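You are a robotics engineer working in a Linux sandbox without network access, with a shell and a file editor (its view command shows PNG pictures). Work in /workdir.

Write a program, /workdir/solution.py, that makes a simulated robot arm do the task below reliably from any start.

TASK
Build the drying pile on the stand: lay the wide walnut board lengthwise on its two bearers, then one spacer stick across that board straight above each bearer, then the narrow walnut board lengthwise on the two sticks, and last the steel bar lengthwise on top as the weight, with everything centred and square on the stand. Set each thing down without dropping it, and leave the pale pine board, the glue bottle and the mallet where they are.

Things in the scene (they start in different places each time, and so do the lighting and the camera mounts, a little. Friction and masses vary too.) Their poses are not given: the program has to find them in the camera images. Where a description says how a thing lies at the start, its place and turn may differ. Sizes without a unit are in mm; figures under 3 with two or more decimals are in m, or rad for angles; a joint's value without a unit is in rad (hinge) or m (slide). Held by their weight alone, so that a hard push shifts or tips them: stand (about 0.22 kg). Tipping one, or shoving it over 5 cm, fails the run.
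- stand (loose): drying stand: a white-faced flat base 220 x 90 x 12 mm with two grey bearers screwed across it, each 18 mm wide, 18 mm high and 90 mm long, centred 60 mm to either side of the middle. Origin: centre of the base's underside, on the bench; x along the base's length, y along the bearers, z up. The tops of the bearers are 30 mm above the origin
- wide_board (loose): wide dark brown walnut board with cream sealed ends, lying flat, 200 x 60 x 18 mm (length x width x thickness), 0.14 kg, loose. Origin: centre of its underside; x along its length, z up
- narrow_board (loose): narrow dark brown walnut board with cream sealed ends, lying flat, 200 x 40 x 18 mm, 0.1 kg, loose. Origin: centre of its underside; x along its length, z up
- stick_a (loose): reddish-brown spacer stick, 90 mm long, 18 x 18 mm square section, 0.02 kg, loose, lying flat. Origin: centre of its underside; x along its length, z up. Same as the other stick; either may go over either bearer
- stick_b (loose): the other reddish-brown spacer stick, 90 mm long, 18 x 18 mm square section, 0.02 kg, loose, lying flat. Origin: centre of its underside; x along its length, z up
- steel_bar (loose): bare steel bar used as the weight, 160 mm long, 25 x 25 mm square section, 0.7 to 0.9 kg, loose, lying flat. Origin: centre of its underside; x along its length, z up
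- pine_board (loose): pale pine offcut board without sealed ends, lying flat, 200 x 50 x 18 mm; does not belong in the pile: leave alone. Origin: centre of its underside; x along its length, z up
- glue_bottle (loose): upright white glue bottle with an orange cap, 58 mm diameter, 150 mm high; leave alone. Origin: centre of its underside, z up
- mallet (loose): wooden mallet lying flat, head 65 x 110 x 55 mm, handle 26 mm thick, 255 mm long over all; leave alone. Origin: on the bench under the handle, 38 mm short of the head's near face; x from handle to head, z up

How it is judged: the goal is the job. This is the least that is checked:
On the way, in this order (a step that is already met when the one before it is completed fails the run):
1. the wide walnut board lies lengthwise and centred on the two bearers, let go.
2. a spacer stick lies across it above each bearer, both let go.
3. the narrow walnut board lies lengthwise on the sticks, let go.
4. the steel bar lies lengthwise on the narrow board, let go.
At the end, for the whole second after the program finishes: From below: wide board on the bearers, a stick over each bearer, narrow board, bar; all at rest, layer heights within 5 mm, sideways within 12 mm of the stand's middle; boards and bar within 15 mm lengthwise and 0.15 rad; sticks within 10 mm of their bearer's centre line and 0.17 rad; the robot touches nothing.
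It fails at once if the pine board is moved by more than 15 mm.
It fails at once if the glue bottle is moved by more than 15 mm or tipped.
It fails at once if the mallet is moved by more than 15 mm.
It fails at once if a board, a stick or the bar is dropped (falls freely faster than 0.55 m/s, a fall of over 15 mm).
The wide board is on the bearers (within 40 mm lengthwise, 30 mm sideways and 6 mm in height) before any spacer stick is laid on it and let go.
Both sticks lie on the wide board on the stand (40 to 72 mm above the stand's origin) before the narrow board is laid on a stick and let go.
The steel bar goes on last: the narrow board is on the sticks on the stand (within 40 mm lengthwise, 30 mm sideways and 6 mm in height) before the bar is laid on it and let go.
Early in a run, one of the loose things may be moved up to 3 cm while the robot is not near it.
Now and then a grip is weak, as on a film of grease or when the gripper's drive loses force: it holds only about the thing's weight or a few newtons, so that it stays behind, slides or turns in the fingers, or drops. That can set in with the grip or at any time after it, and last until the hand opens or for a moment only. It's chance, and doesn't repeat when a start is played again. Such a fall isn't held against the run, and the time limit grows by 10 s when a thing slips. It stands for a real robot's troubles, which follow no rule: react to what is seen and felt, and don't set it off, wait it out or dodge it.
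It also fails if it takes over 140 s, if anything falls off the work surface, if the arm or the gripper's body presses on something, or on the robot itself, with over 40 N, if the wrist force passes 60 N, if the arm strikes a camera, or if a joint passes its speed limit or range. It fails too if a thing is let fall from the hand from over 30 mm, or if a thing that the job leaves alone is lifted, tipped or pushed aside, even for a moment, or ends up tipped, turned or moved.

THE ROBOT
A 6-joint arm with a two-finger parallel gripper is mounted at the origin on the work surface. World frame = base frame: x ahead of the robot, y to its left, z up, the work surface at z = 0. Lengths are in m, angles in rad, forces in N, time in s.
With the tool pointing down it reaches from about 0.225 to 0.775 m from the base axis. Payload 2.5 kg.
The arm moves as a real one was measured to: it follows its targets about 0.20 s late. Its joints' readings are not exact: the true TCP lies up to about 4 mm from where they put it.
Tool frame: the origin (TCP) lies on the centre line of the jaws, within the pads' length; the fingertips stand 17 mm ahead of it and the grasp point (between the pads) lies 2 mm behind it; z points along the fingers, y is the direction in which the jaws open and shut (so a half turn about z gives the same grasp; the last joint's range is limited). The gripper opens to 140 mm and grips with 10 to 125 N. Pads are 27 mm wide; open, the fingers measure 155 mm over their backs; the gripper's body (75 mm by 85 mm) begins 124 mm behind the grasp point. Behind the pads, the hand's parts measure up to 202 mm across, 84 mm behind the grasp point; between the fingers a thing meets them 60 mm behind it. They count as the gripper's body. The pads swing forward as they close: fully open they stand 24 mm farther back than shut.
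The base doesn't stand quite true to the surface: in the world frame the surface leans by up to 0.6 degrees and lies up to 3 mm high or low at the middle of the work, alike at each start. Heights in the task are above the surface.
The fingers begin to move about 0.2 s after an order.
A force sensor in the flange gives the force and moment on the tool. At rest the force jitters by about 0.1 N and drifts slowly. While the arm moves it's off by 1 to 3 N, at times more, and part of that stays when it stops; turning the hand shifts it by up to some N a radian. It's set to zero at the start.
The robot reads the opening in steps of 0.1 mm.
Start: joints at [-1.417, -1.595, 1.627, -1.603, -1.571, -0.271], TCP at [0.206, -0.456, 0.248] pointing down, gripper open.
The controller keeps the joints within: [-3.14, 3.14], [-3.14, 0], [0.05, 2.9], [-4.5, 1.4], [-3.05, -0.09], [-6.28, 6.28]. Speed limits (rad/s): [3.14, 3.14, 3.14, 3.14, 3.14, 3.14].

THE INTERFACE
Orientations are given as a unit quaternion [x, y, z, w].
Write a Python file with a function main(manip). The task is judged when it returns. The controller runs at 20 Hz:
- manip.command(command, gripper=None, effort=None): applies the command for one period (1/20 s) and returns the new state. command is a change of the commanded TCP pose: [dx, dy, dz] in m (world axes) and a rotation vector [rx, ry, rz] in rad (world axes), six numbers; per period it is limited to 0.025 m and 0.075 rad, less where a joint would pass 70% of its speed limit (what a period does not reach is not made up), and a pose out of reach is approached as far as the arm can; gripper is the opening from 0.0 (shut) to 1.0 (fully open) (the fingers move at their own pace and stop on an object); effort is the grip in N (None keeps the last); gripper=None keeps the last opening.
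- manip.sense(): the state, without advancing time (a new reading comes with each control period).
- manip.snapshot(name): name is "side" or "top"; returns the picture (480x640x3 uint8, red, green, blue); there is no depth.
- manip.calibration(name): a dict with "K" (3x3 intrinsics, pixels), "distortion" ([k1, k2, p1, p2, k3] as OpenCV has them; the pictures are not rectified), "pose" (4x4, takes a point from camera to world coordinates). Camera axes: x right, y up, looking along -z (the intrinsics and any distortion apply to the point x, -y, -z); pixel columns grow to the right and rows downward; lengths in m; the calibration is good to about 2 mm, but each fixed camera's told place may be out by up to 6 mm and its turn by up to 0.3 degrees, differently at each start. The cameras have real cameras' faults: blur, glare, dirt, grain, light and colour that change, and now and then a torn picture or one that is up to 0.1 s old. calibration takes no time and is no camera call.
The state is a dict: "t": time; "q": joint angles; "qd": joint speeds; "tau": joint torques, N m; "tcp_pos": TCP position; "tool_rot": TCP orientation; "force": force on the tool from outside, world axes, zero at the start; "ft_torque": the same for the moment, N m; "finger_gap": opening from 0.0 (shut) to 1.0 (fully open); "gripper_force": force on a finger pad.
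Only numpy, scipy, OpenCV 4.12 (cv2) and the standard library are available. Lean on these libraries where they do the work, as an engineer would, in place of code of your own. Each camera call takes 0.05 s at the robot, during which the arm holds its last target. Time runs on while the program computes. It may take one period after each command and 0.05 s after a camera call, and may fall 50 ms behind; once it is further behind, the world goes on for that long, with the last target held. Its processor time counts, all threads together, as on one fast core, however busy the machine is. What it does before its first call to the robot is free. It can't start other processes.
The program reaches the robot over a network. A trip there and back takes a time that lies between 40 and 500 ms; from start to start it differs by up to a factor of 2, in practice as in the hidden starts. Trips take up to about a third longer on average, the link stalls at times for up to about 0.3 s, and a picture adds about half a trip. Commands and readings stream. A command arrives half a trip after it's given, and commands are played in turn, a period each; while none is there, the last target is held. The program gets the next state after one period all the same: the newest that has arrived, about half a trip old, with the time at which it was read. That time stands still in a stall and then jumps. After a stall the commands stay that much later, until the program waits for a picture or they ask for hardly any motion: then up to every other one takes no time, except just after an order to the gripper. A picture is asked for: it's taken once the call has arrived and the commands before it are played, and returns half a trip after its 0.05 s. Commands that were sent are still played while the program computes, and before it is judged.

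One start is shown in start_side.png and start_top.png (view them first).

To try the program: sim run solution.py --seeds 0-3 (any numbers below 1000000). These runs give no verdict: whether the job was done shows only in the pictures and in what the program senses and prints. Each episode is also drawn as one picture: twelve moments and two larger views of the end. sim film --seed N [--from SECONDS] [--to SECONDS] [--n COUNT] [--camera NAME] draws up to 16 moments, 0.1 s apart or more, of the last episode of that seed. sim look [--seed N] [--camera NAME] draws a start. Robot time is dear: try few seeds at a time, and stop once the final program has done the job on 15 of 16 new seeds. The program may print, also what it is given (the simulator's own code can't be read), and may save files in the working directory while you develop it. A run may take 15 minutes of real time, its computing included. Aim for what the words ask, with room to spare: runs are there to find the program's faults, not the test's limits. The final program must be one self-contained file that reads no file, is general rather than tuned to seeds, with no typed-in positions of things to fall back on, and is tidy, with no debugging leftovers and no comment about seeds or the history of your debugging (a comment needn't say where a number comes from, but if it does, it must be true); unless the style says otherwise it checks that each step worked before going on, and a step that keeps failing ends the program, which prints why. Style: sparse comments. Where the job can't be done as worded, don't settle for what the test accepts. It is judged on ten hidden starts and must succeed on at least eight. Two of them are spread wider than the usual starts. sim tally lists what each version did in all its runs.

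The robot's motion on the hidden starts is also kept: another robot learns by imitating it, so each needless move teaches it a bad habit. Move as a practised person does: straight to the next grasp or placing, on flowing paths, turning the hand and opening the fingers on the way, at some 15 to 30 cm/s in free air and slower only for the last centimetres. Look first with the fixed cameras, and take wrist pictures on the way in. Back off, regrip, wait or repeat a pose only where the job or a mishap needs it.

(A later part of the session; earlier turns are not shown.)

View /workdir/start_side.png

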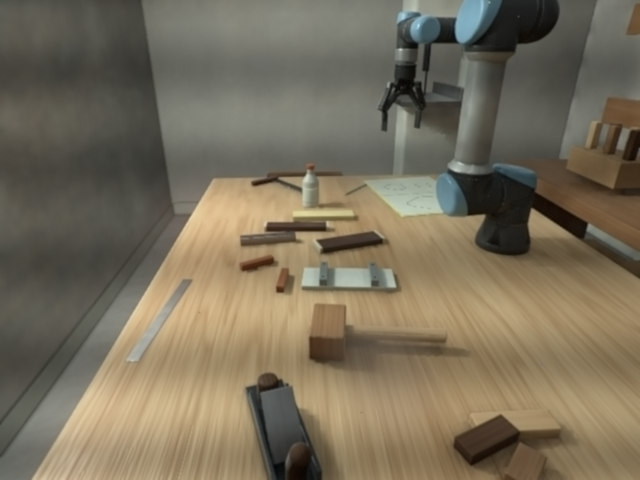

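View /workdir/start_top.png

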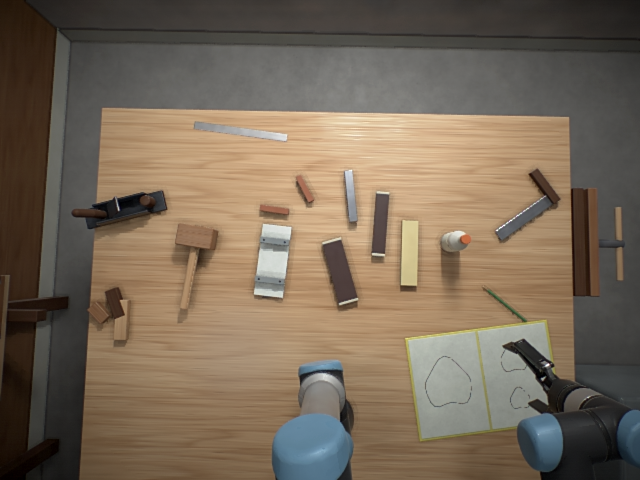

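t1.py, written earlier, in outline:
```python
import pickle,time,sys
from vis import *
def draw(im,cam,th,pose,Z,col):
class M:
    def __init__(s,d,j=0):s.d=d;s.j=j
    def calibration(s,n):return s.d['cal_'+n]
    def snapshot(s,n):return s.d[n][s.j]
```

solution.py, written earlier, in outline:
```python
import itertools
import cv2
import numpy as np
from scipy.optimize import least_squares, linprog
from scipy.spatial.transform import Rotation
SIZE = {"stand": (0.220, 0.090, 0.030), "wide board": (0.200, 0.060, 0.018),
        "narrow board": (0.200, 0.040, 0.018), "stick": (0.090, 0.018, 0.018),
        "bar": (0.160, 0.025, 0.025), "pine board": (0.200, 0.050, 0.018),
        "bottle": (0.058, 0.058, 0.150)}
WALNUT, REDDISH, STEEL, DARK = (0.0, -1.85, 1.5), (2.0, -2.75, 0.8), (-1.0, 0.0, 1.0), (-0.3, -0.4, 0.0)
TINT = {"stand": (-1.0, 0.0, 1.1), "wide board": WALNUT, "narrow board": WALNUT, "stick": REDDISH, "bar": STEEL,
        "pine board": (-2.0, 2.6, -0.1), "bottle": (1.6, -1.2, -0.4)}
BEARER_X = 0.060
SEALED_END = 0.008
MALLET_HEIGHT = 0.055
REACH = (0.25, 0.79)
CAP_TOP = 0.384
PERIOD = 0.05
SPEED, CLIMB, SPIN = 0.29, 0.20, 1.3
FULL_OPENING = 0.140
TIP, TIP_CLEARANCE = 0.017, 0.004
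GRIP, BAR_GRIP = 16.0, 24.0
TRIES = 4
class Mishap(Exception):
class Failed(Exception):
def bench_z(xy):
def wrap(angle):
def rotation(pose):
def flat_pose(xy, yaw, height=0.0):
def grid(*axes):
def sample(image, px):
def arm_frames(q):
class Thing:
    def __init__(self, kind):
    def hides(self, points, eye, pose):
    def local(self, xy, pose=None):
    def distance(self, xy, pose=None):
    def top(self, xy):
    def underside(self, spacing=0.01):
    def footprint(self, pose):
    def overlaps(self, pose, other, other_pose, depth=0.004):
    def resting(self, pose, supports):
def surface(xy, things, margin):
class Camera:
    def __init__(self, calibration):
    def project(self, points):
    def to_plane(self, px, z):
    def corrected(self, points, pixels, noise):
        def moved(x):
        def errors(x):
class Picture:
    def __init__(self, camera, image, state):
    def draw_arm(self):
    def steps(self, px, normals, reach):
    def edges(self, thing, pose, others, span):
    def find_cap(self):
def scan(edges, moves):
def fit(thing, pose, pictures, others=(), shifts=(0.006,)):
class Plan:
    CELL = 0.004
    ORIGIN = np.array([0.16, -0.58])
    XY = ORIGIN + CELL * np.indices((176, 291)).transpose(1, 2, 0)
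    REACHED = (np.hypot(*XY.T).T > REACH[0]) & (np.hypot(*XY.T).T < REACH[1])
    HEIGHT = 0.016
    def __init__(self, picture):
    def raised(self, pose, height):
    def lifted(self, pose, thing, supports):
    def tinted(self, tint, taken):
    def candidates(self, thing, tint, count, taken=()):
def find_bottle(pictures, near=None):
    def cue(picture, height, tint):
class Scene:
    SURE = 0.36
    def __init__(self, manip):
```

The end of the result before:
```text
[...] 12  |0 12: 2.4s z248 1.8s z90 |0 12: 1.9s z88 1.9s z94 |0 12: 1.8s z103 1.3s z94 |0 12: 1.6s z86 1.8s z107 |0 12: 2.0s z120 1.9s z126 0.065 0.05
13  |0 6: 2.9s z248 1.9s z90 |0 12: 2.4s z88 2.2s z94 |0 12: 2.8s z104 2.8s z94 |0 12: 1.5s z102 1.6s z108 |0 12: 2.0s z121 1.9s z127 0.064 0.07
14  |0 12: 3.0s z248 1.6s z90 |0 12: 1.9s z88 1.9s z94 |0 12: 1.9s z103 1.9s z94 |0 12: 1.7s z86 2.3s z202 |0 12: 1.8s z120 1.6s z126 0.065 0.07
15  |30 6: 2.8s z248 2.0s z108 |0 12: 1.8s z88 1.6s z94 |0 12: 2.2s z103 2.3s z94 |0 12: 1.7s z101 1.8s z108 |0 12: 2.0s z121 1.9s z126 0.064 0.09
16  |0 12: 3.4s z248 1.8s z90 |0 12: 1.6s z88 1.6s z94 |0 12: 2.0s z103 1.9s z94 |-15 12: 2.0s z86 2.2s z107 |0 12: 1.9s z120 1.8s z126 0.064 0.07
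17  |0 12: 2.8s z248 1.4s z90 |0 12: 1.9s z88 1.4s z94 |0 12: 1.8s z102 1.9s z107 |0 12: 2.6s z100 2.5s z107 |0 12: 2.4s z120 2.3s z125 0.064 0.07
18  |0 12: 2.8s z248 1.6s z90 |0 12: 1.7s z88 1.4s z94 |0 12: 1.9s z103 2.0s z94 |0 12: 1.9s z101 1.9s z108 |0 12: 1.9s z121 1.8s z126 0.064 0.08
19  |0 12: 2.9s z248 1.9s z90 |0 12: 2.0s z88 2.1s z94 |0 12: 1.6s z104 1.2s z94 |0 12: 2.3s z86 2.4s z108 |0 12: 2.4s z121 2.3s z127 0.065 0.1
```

```bash
cd /workdir; cat > t5.py <<'E'
from solution import *
import pickle
from t1 import M
def ortho(cam,im,o,ax,w=.13,h0=-.02,h1=.2):
    u,z=np.meshgrid(np.arange(-w,w,.0004),np.arange(h1,h0,-.0004))
    P=o+u[...,None]*ax+z[...,None]*[0,0,1]
    r=cv2.remap(im[:,:,::-1],cam.project(P).astype(np.float32),None,cv2.INTER_CUBIC)
    r[::50,::3]=(0,255,0);r[::3,25::50]=(0,255,0);return r
d=pickle.load(open('data/s14.pkl','rb'));S=Scene(M(d));S.survey()
a=ortho(S.side,d['side'][0],S.bottle.pose[:3],np.array([1,0,0]))
log,pics,cal=pickle.load(open('data/t418269.pkl','rb'));cam=Camera(cal['side'])
o=[a]
for i in(6,0):
    s=pics[i][2];o.append(ortho(cam if i else Camera(cal['top']),pics[i][1 if i else 0],s['tcp_pos'],Rotation.from_quat(s['tool_rot']).as_matrix()[:,1]))
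cv2.imwrite('pics/m0.png',np.hstack(o))
E
python3 t5.py; cat solution.py harness.py > dev.py; sim run dev.py --seeds 17; cat data/r459492.txt
```

View /workdir/pics/m0.png

```text
seed 17: ran (17.67 s, 0.1 s of it while the program computed)
  peaks (forces smoothed over 0.04 s; joint_speed as a share of its limit): {'wrist_N': 13.43, 'joint_speed': 0.51}
  printed:
    Traceback (most recent call last):
      File "/workdir/dev.py", line 945, in main
        _main(W())
        ~~~~~^^^^^
      File "/workdir/dev.py", line 900, in main
        Job(manip).run()
        ~~~~~~~~~~~~~~^^
      File "/workdir/dev.py", line 893, in run
        self.move(part, lambda: self.goal(part))
        ~~~~~~~~~^^^^^^^^^^^^^^^^^^^^^^^^^^^^^^^
      File "/workdir/dev.py", line 866, in move
        height = self.put(part, grip, goal, first or self.scene.stand in self.unsure)
      File "/workdir/dev.py", line 850, in put
        self.swing(tool(0.001), load=load)
        ~~~~~~~~~~^^^^^^^^^^^^^^^^^^^^^^^^
      File "/workdir/dev.py", line 814, in swing
        arm.follow(plan_arc(arm.pose, pose, points, self.scene.known(arm.held)), opening)
        ~~~~~~~~~~^^^^^^^^^^^^^^^^^^^^^^^^^^^^^^^^^^^^^^^^^^^^^^^^^^^^^^^^^^^^^^^^^^^^^^^
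      File "/workdir/dev.py", line 684, in follow
        raise Mishap(f"the {self.held.kind} slipped out of the fingers")
    program.Mishap: the stick slipped out of the fingers
    Traceback (most recent call last):
      File "/workdir/dev.py", line 945, in main
        _main(W())
        ~~~~~^^^^^
      File "/workdir/dev.py", line 900, in main
        Job(manip).run()
        ~~~~~~~~~~~~~~^^
      File "/workdir/dev.py", line 893, in run
        self.move(part, lambda: self.goal(part))
        ~~~~~~~~~^^^^^^^^^^^^^^^^^^^^^^^^^^^^^^^
      File "/workdir/dev.py", line 866, in move
        height = self.put(part, grip, goal, first or self.scene.stand in self.unsure)
      File "/workdir/dev.py", line 850, in put
        self.swing(tool(0.001), load=load)
        ~~~~~~~~~~^^^^^^^^^^^^^^^^^^^^^^^^
      File "/workdir/dev.py", line 814, in swing
        arm.follow(plan_arc(arm.pose, pose, points, self.scene.known(arm.held)), opening)
        ~~~~~~~~~~^^^^^^^^^^^^^^^^^^^^^^^^^^^^^^^^^^^^^^^^^^^^^^^^^^^^^^^^^^^^^^^^^^^^^^^
      File "/workdir/dev.py", line 684, in follow
        raise Mishap(f"the {self.held.kind} slipped out of the fingers")
    program.Mishap: the stick slipped out of the fingers
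    
    KEY 459492
seed 17 drawn, picture: /workdir/pics/film_27_17.png
1 run
 0.21   cap None 0.0
 0.31 survey []
 3.23   cap [-8.3  4.4] 0.02
 3.23     still wide board 0.42 17.2 0.42 17.2 [-0.9  1.2 18. ]
 4.33   cap [-0.7  1.8] 0.01
 4.33     still stand 0.41 87.5 0.41 87.5 [-2.5  0.   0. ]
 4.33     still stick 0.49 15.4 0.49 15.4 [0. 0. 0.]
 5.92   cap [-0.7 -2.2] 0.06
 5.92     still stand 0.35 52.8 0.35 52.8 [-1.5 -1.8 -3.6]
 7.25 touch wide board 0.4 gap 59.2 grip 17.1
 7.54   cap [-0.5  0.1] 0.0
 7.54     still stick 0.47 15.4 0.47 15.4 [0. 0. 0.]
10.12   cap [-0.6  2.2] 0.01
10.12     still stand 0.4 59.8 0.41 58.8 [-2.5  0.   0. ]
10.12     still wide board 0.37 37.5 0.4 37.6 [-1.2  5.5  0. ]
10.12     moved stick 0.11 15.4 0.47 17.0 [ 16.6  16.1 -22.2]
10.36   cap [-0.5  1.4] 0.0
10.36     still stick 0.47 17.2 0.47 17.2 [-0.3  0.   8.9]
12.91 touch stick 0.3 gap 17.0 grip 19.0
13.19   cap [-0.4 -0.2] 0.0
13.19     still stick 0.48 17.2 0.48 17.2 [-0.6  0.  17.8]
15.49   cap [0.2 0.7] 0.02
15.49     still stand 0.38 51.6 0.4 50.3 [-2.5  0.   0. ]
15.49     still stick 0.4 18.4 0.43 18.4 [4. 4. 0.]
15.49     still narrow board 0.54 32.1 0.54 32.1 [0. 0. 0.]
```

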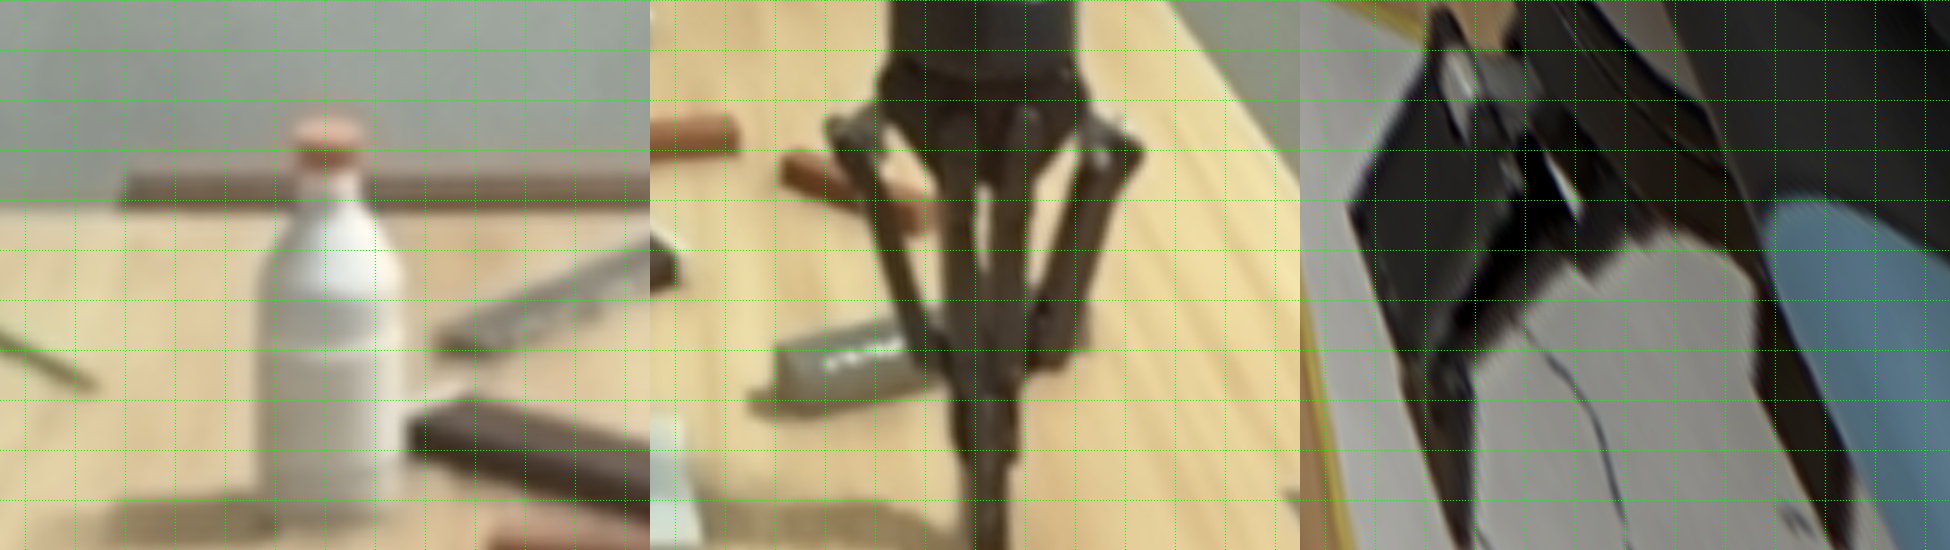

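```bash
cd /workdir; wc -l vis.py act.py; cat > lg.py <<'E'
import pickle,sys,numpy as np
np.set_printoptions(precision=1,suppress=True,linewidth=200)
r=pickle.load(open(f'data/r{sys.argv[1]}.pkl','rb'))
for c,g,e,s in r['log']:
    if float(sys.argv[2])<=s['t']<=float(sys.argv[3]):print('%.2f'%s['t'],c[:3]*1000,g and round(g*140),s['tcp_pos']*1000,round(s['finger_gap']*140,1),round(s['gripper_force'],1),s['force'],(s['ft_torque']*100))
E
python3 lg.py 459492 3.8 8; echo; python3 lg.py 459492 15 17
```

View /workdir/pics/film_27_17.png

```text
  559 vis.py
  343 act.py
  902 total
3.84 [ 0.   0.  -5.7] None [486.   95.   54.9] 84.0 0.0 [ 4.2 -2.1  1.2] [ 10.   12.3 -10.9]
3.89 [ 0.  0. -4.] None [486.2  94.9  48.5] 84.0 0.0 [ 3.4 -1.5 -0. ] [  5.2  13.3 -11.1]
3.94 [ 0.   0.  -2.3] None [486.3  94.8  42. ] 84.0 0.0 [ 4.5 -1.9  0.6] [  9.3  12.3 -11.1]
3.99 [ 0.   0.  -0.9] None [486.3  94.8  35.8] 84.0 0.0 [ 3.2 -2.6 -0.6] [  8.7  12.4 -10.8]
4.03 [ 0.   0.  -0.1] None [486.2  94.8  31.2] 84.0 0.0 [ 3.5 -2.3 -0.8] [ 5.8 12.5 -9.5]
4.09 [0. 0. 0.] 0.0 [486.1  94.8  26.1] 84.0 0.0 [ 3.1 -2.1 -1. ] [  8.1  12.4 -10.4]
4.38 [0. 0. 0.] None [486.1  94.8  18. ] 63.8 0.0 [ 3.5 -2.   1. ] [  9.8  13.  -11.8]
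4.42 [0. 0. 0.] None [486.4  94.8  18. ] 59.2 16.7 [ 1.1 -2.4  7.9] [ 23.   83.2 -10.6]
4.47 [0.  0.  0.2] None [486.4  94.8  17.9] 59.2 16.8 [ 1.3 -2.   9. ] [27.6 84.7 -9. ]
4.53 [0.  0.  1.5] None [486.5  94.8  17.9] 59.2 16.8 [ 1.1 -2.2  9.6] [29.2 90.4 -9.8]
4.57 [0.  0.  3.7] None [486.5  94.8  17.9] 59.2 16.8 [ 1.2 -2.2  9.1] [29.  87.2 -6.8]
4.62 [0.  0.  6.3] None [486.4  94.8  18. ] 59.2 16.1 [ 3.6 -1.9  0.5] [10.   4.6 -9.9]
4.67 [-0.   0.   8.5] None [486.   94.8  18.5] 59.2 16.3 [ 2.9 -2.2 -2.3] [ 8.6 12.9 -8.8]
4.72 [-0.   0.2  9.8] None [485.9  94.8  20.3] 59.2 16.3 [ 3.7 -1.9 -2.6] [ 8.1 11.9 -9. ]
4.77 [-0.1  1.3 10. ] None [485.8  94.8  23.1] 59.2 16.3 [ 3.4 -1.9 -3.1] [  4.7  11.7 -11. ]
4.82 [-0.2  3.   9.9] None [485.9  94.8  28. ] 59.2 16.3 [ 2.9 -2.5 -2.8] [ 5.1 12.4 -8.8]
4.88 [-0.4  5.2  9.1] None [486.   95.   35.6] 59.2 16.3 [ 3.8 -2.  -2.6] [ 0.4 11.1 -9. ]
4.92 [-0.5  7.7  7.1] None [486.1  95.5  42.1] 59.2 16.3 [ 4.3 -1.3 -2.1] [ -3.2  10.7 -10.9]
4.97 [-0.7 10.1  4.6] None [486.2  97.3  52. ] 59.2 16.3 [ 3.6 -2.3 -2. ] [-7.5 10.6 -9.9]
5.03 [-0.8 12.2  2.2] None [486.2 100.3  60.7] 59.2 16.3 [ 3.9 -3.1 -1.8] [-14.6   9.3  -9.9]
5.08 [-0.9 13.7  0.5] None [486.1 105.1  68.7] 59.2 16.3 [ 4.2 -3.7 -0.8] [-14.5   9.9 -10.6]
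5.12 [-1.  14.4  0. ] None [485.7 111.7  75.5] 59.2 16.3 [ 2.8 -5.  -0.8] [-13.3  10.7  -9.3]
5.17 [-1.  14.5  0. ] None [485.4 118.8  80. ] 59.2 16.3 [ 2.7 -4.7 -0.1] [-11.3   9.6 -10.7]
5.22 [-1.  14.5  0. ] None [484.6 130.7  84.4] 59.2 16.3 [ 3.3 -3.4  0.2] [ -5.2   9.6 -10.9]
5.28 [-1.  14.5  0. ] None [483.9 142.5  86.8] 59.2 16.3 [ 3.  -2.7 -0.4] [-2.2 10.9 -9.3]
5.33 [-1.  14.3  0. ] None [483.  155.2  88.3] 59.2 16.3 [ 3.4 -2.5 -0.7] [  5.6  11.2 -11.3]
5.38 [-0.9 13.5  0. ] None [482.2 168.5  89.3] 59.2 16.3 [ 2.9 -2.8 -1.3] [  6.8  12.1 -12.9]
5.42 [-0.8 11.8  0. ] None [481.3 182.2  89.9] 59.2 16.3 [ 3.4 -2.4 -0.2] [ 10.1  10.3 -10.9]
5.47 [-0.7  9.7 -0. ] None [480.3 196.1  90.3] 59.2 16.3 [ 3.5 -1.9 -0.2] [ 14.4  11.7 -12.6]
5.53 [-0.5  7.2 -0.9] None [479.4 209.7  90.5] 59.2 16.3 [ 4.1 -1.6 -0.9] [ 17.2  10.7 -13.4]
5.58 [-0.3  4.8 -2.6] None [478.5 222.6  90.7] 59.2 16.3 [ 2.4 -2.   0.1] [ 24.4  10.1 -12.7]
5.62 [-0.2  2.6 -3.2] None [477.7 232.4  90.7] 59.2 16.3 [ 3.7 -2.7 -1. ] [ 26.   11.6 -15.3]
5.67 [-0.1  1.  -1.9] None [476.8 244.3  90.2] 59.2 16.3 [ 2.1 -2.3 -1.3] [ 31.8  11.7 -15.5]
5.72 [-0.   0.1 -0.4] None [476.1 252.5  89.1] 59.2 16.3 [ 2.6 -1.4 -1.5] [ 32.5  12.1 -14.3]
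5.92 [0. 0. 0.] None [474.4 267.9  83.4] 59.2 16.3 [ 3.1 -3.4 -1.2] [ 20.   11.2 -14.2]
5.92 [0.  0.1 0. ] None [474.4 267.9  83.4] 59.2 16.3 [ 3.1 -3.4 -1.2] [ 20.   11.2 -14.2]
6.10 [ 0.   0.2 -0.1] None [474.2 270.4  82.1] 59.2 16.3 [ 3.  -3.  -1.2] [ 12.9  11.3 -13. ]
6.15 [ 0.1  0.2 -1. ] None [474.2 270.6  81.9] 59.2 16.3 [ 2.8 -3.3 -1.1] [ 11.8   8.9 -12.5]
6.20 [ 0.   0.1 -2.6] None [474.2 270.8  81.9] 59.2 16.3 [ 2.8 -3.3 -1.2] [ 12.4   9.1 -13. ]
6.25 [ 0.   0.  -4.3] None [474.2 270.9  81.8] 59.2 16.3 [ 3.  -3.4 -1. ] [ 12.2   8.4 -14.3]
6.30 [ 0.   0.  -5.7] None [474.3 271.   81.8] 59.2 16.3 [ 2.8 -3.4 -0.9] [ 11.9  10.1 -14.2]
6.35 [ 0.   0.  -6.2] None [474.3 271.1  81.4] 59.2 16.3 [ 3.  -3.2 -0.6] [ 12.6   9.6 -13.3]
6.40 [ 0.   0.  -5.7] None [474.4 271.3  80.5] 59.2 16.3 [ 3.  -3.9 -0.6] [ 12.5  10.9 -13.9]
6.45 [ 0.   0.  -4.4] None [474.5 271.4  78.7] 59.2 16.3 [ 3.1 -3.6 -0.2] [ 12.9  10.  -14.3]
6.50 [ 0.   0.  -2.7] None [474.5 271.5  75.8] 59.2 16.3 [ 2.7 -3.6 -0.5] [ 14.7   9.6 -14. ]
6.54 [ 0.   0.  -1.1] None [474.6 271.6  72.5] 59.2 16.3 [ 3.1 -2.8 -1. ] [ 11.6   9.4 -14.2]
6.60 [ 0.   0.  -0.2] None [474.6 271.6  67.2] 59.2 16.3 [ 3.3 -3.  -1.4] [ 11.5  10.5 -14.1]
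6.64 [0. 0. 0.] None [474.5 271.6  63.2] 59.2 16.3 [ 3.4 -2.9 -0.8] [ 12.9  10.1 -14. ]
6.70 [0. 0. 0.] None [474.4 271.6  58.1] 59.2 16.3 [ 2.5 -3.6 -2.1] [ 12.1  11.3 -14.6]
6.75 [0. 0. 0.] None [474.3 271.6  54.7] 59.2 16.3 [ 2.8 -3.5 -1.5] [ 12.3   7.6 -13.4]
6.79 [0. 0. 0.] None [474.3 271.6  52.5] 59.2 16.3 [ 2.7 -2.9 -1.6] [ 11.7   8.1 -13.1]
6.85 [0. 0. 0.] None [474.3 271.6  50.5] 59.2 16.3 [ 2.8 -3.3 -1.4] [ 11.3  10.7 -15.1]
6.90 [0. 0. 0.] None [474.3 271.6  49.5] 59.2 16.3 [ 3.3 -3.1 -1.5] [ 11.9  10.1 -13.9]
6.95 [ 0.   0.  -0.4] None [474.3 271.6  48.8] 59.2 16.3 [ 3.5 -3.3 -1.7] [ 12.4   9.7 -14.5]
6.99 [ 0.   0.  -0.6] None [474.3 271.6  48.5] 59.2 16.3 [ 3.2 -3.3 -1.7] [  9.3  12.3 -14. ]
7.04 [ 0.   0.  -0.4] None [474.4 271.6  48.2] 59.2 16.3 [ 3.2 -3.3 -1.5] [ 10.4  12.1 -14.2]
7.10 [ 0.   0.  -0.3] None [474.4 271.6  47.9] 59.2 16.3 [ 3.1 -3.2 -1.4] [ 12.7  10.3 -14.8]
7.15 [ 0.   0.  -0.3] None [474.4 271.6  47.6] 59.2 16.4 [ 2.6 -3.1  0.1] [  8.2  12.4 -15.6]
7.20 [ 0.   0.  -0.3] None [474.5 271.6  47.3] 59.2 16.9 [ 1.2 -3.6  5.5] [-16.1  40.8 -15.2]
7.25 [0.  0.  1.6] None [474.7 271.7  47.3] 59.2 17.1 [ 1.1 -3.7  9. ] [-24.2  54.  -17.4]
7.30 [0. 0. 0.] 76 [474.9 271.7  47.2] 59.2 17.5 [ 0.6 -3.5 12.6] [-39.6  78.8 -17.6]
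7.60 [0. 0. 0.] None [474.5 271.7  47.1] 75.1 0.0 [ 3.  -3.2  0.4] [ 12.1  12.1 -14.5]
7.65 [0.  0.  0.3] None [474.5 271.7  47.2] 76.0 0.0 [ 2.9 -3.   0.5] [ 11.7  12.4 -15. ]
7.70 [0.  0.  1.7] None [474.5 271.7  47.2] 76.0 0.0 [ 2.9 -3.1  0.4] [ 13.2  10.2 -13.2]
7.75 [0.  0.  4.1] None [474.5 271.7  47.2] 76.0 0.0 [ 2.8 -3.3  0.6] [ 13.6  10.3 -14.7]
7.80 [ 0.  -0.   6.3] None [474.4 271.6  47.5] 76.0 0.0 [ 2.8 -3.2  0. ] [ 12.9  11.1 -13.1]
7.85 [ 0.3 -0.4  7.6] None [474.4 271.6  48.4] 76.0 0.0 [ 3.2 -3.1 -0.9] [ 12.4   9.7 -12. ]
7.90 [ 1.  -1.3  7.3] None [474.3 271.6  50.5] 76.0 0.0 [ 3.2 -3.1 -1. ] [ 11.   10.7 -15.2]
7.94 [ 1.9 -2.5  5.6] 42 [474.4 271.5  53.3] 76.0 0.0 [ 2.6 -2.5 -0.9] [ 11.9  12.3 -14.2]
8.00 [ 3.  -3.9  3.2] None [474.6 271.3  58.8] 76.0 0.0 [ 2.5 -3.6 -1.1] [ 14.   13.3 -13.6]

15.04 [ 0.   0.  -2.1] None [679.1 171.1  53.9] 42.0 0.0 [1.1 0.  0.6] [-5.1 -2.4 -0.7]
15.09 [ 0.   0.  -0.8] None [681.4 170.3  49.3] 42.0 0.0 [ 1.2 -0.5  1.7] [-3.9  1.6 -1.3]
15.14 [ 0.   0.  -0.1] None [682.9 169.7  44. ] 42.0 0.0 [1.5 0.2 0.9] [-3.5  0.3 -0.8]
15.18 [0. 0. 0.] 0.0 [683.7 169.4  39.2] 42.0 0.0 [ 0.4 -0.   0.3] [-3.8  3.8 -0. ]
15.54 [0. 0. 0.] None [685.4 168.6  20.5] 21.8 0.0 [-0.2  0.2  0.4] [-4.8  9.  -1.8]
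15.59 [0. 0. 0.] None [685.6 168.7  20.4] 17.0 18.1 [0.2 0.2 3.7] [-2.1  5.4  0.6]
15.64 [0.  0.  0.2] None [685.7 168.7  20.4] 17.0 18.2 [-0.4  0.1  5.6] [-2.7 38.7  0.1]
15.69 [0.  0.  1.4] None [685.7 168.7  20.4] 17.0 18.2 [-0.7 -0.1  6.2] [-3.7 46.  -0.4]
15.74 [0.  0.  3.5] None [685.7 168.7  20.4] 17.0 18.2 [-0.8  0.1  6.1] [-1.9 49.6  1.1]
15.78 [0.  0.  5.9] None [685.7 168.7  20.4] 17.0 17.9 [0.8 0.2 1.9] [ 1.3 -8.6 -0.6]
15.84 [-0.   0.   8.1] None [685.4 168.6  20.8] 17.6 7.0 [ 0.7  0.3 -0.3] [-2.6  5.7 -1.7]
15.89 [-0.4  0.2  9.4] None [685.4 168.6  21.9] 17.9 1.5 [ 0.7  0.4 -0.4] [-1.4  2.1 -1.8]
15.93 [-1.3  0.9  9.7] None [685.3 168.6  23.5] 17.9 1.4 [ 0.7  0.2 -1.2] [-0.3  2.4  1.4]
15.98 [-2.8  1.9  9.7] None [685.3 168.6  26.8] 17.9 1.2 [ 1.   0.5 -1.6] [-3.8 -0.4 -0.5]
16.04 [-4.6  3.1  9.2] None [685.2 168.7  32.8] 17.9 0.8 [ 0.8 -0.2 -1.5] [-2.3 -0.7 -1.5]
16.08 [-6.6  4.4  7.7] None [685.  168.9  38.4] 15.0 0.0 [ 1.6 -0.2 -1.9] [-4.4 -1.2  0.2]
16.13 [-8.5  5.6  5.4] None [684.3 169.4  46.1] 1.6 0.0 [ 1.1 -0.1 -0.4] [-7.5 -5.8 -1.6]
16.19 [-6.   4.   3.8] None [682.3 170.8  55.9] 0.0 0.0 [ 1.4 -0.1 -0.7] [-11.2  -8.9  -2.2]
16.23 [-3.4  2.3  2.2] None [679.9 172.5  63. ] 0.0 0.0 [ 1.6 -0.5 -0.5] [-8.5 -8.2  0.7]
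16.29 [-1.3  0.8  0.8] None [674.8 175.9  72.4] 0.0 0.0 [ 0.7 -1.1  0.1] [-6.9 -3.4  0.2]
```

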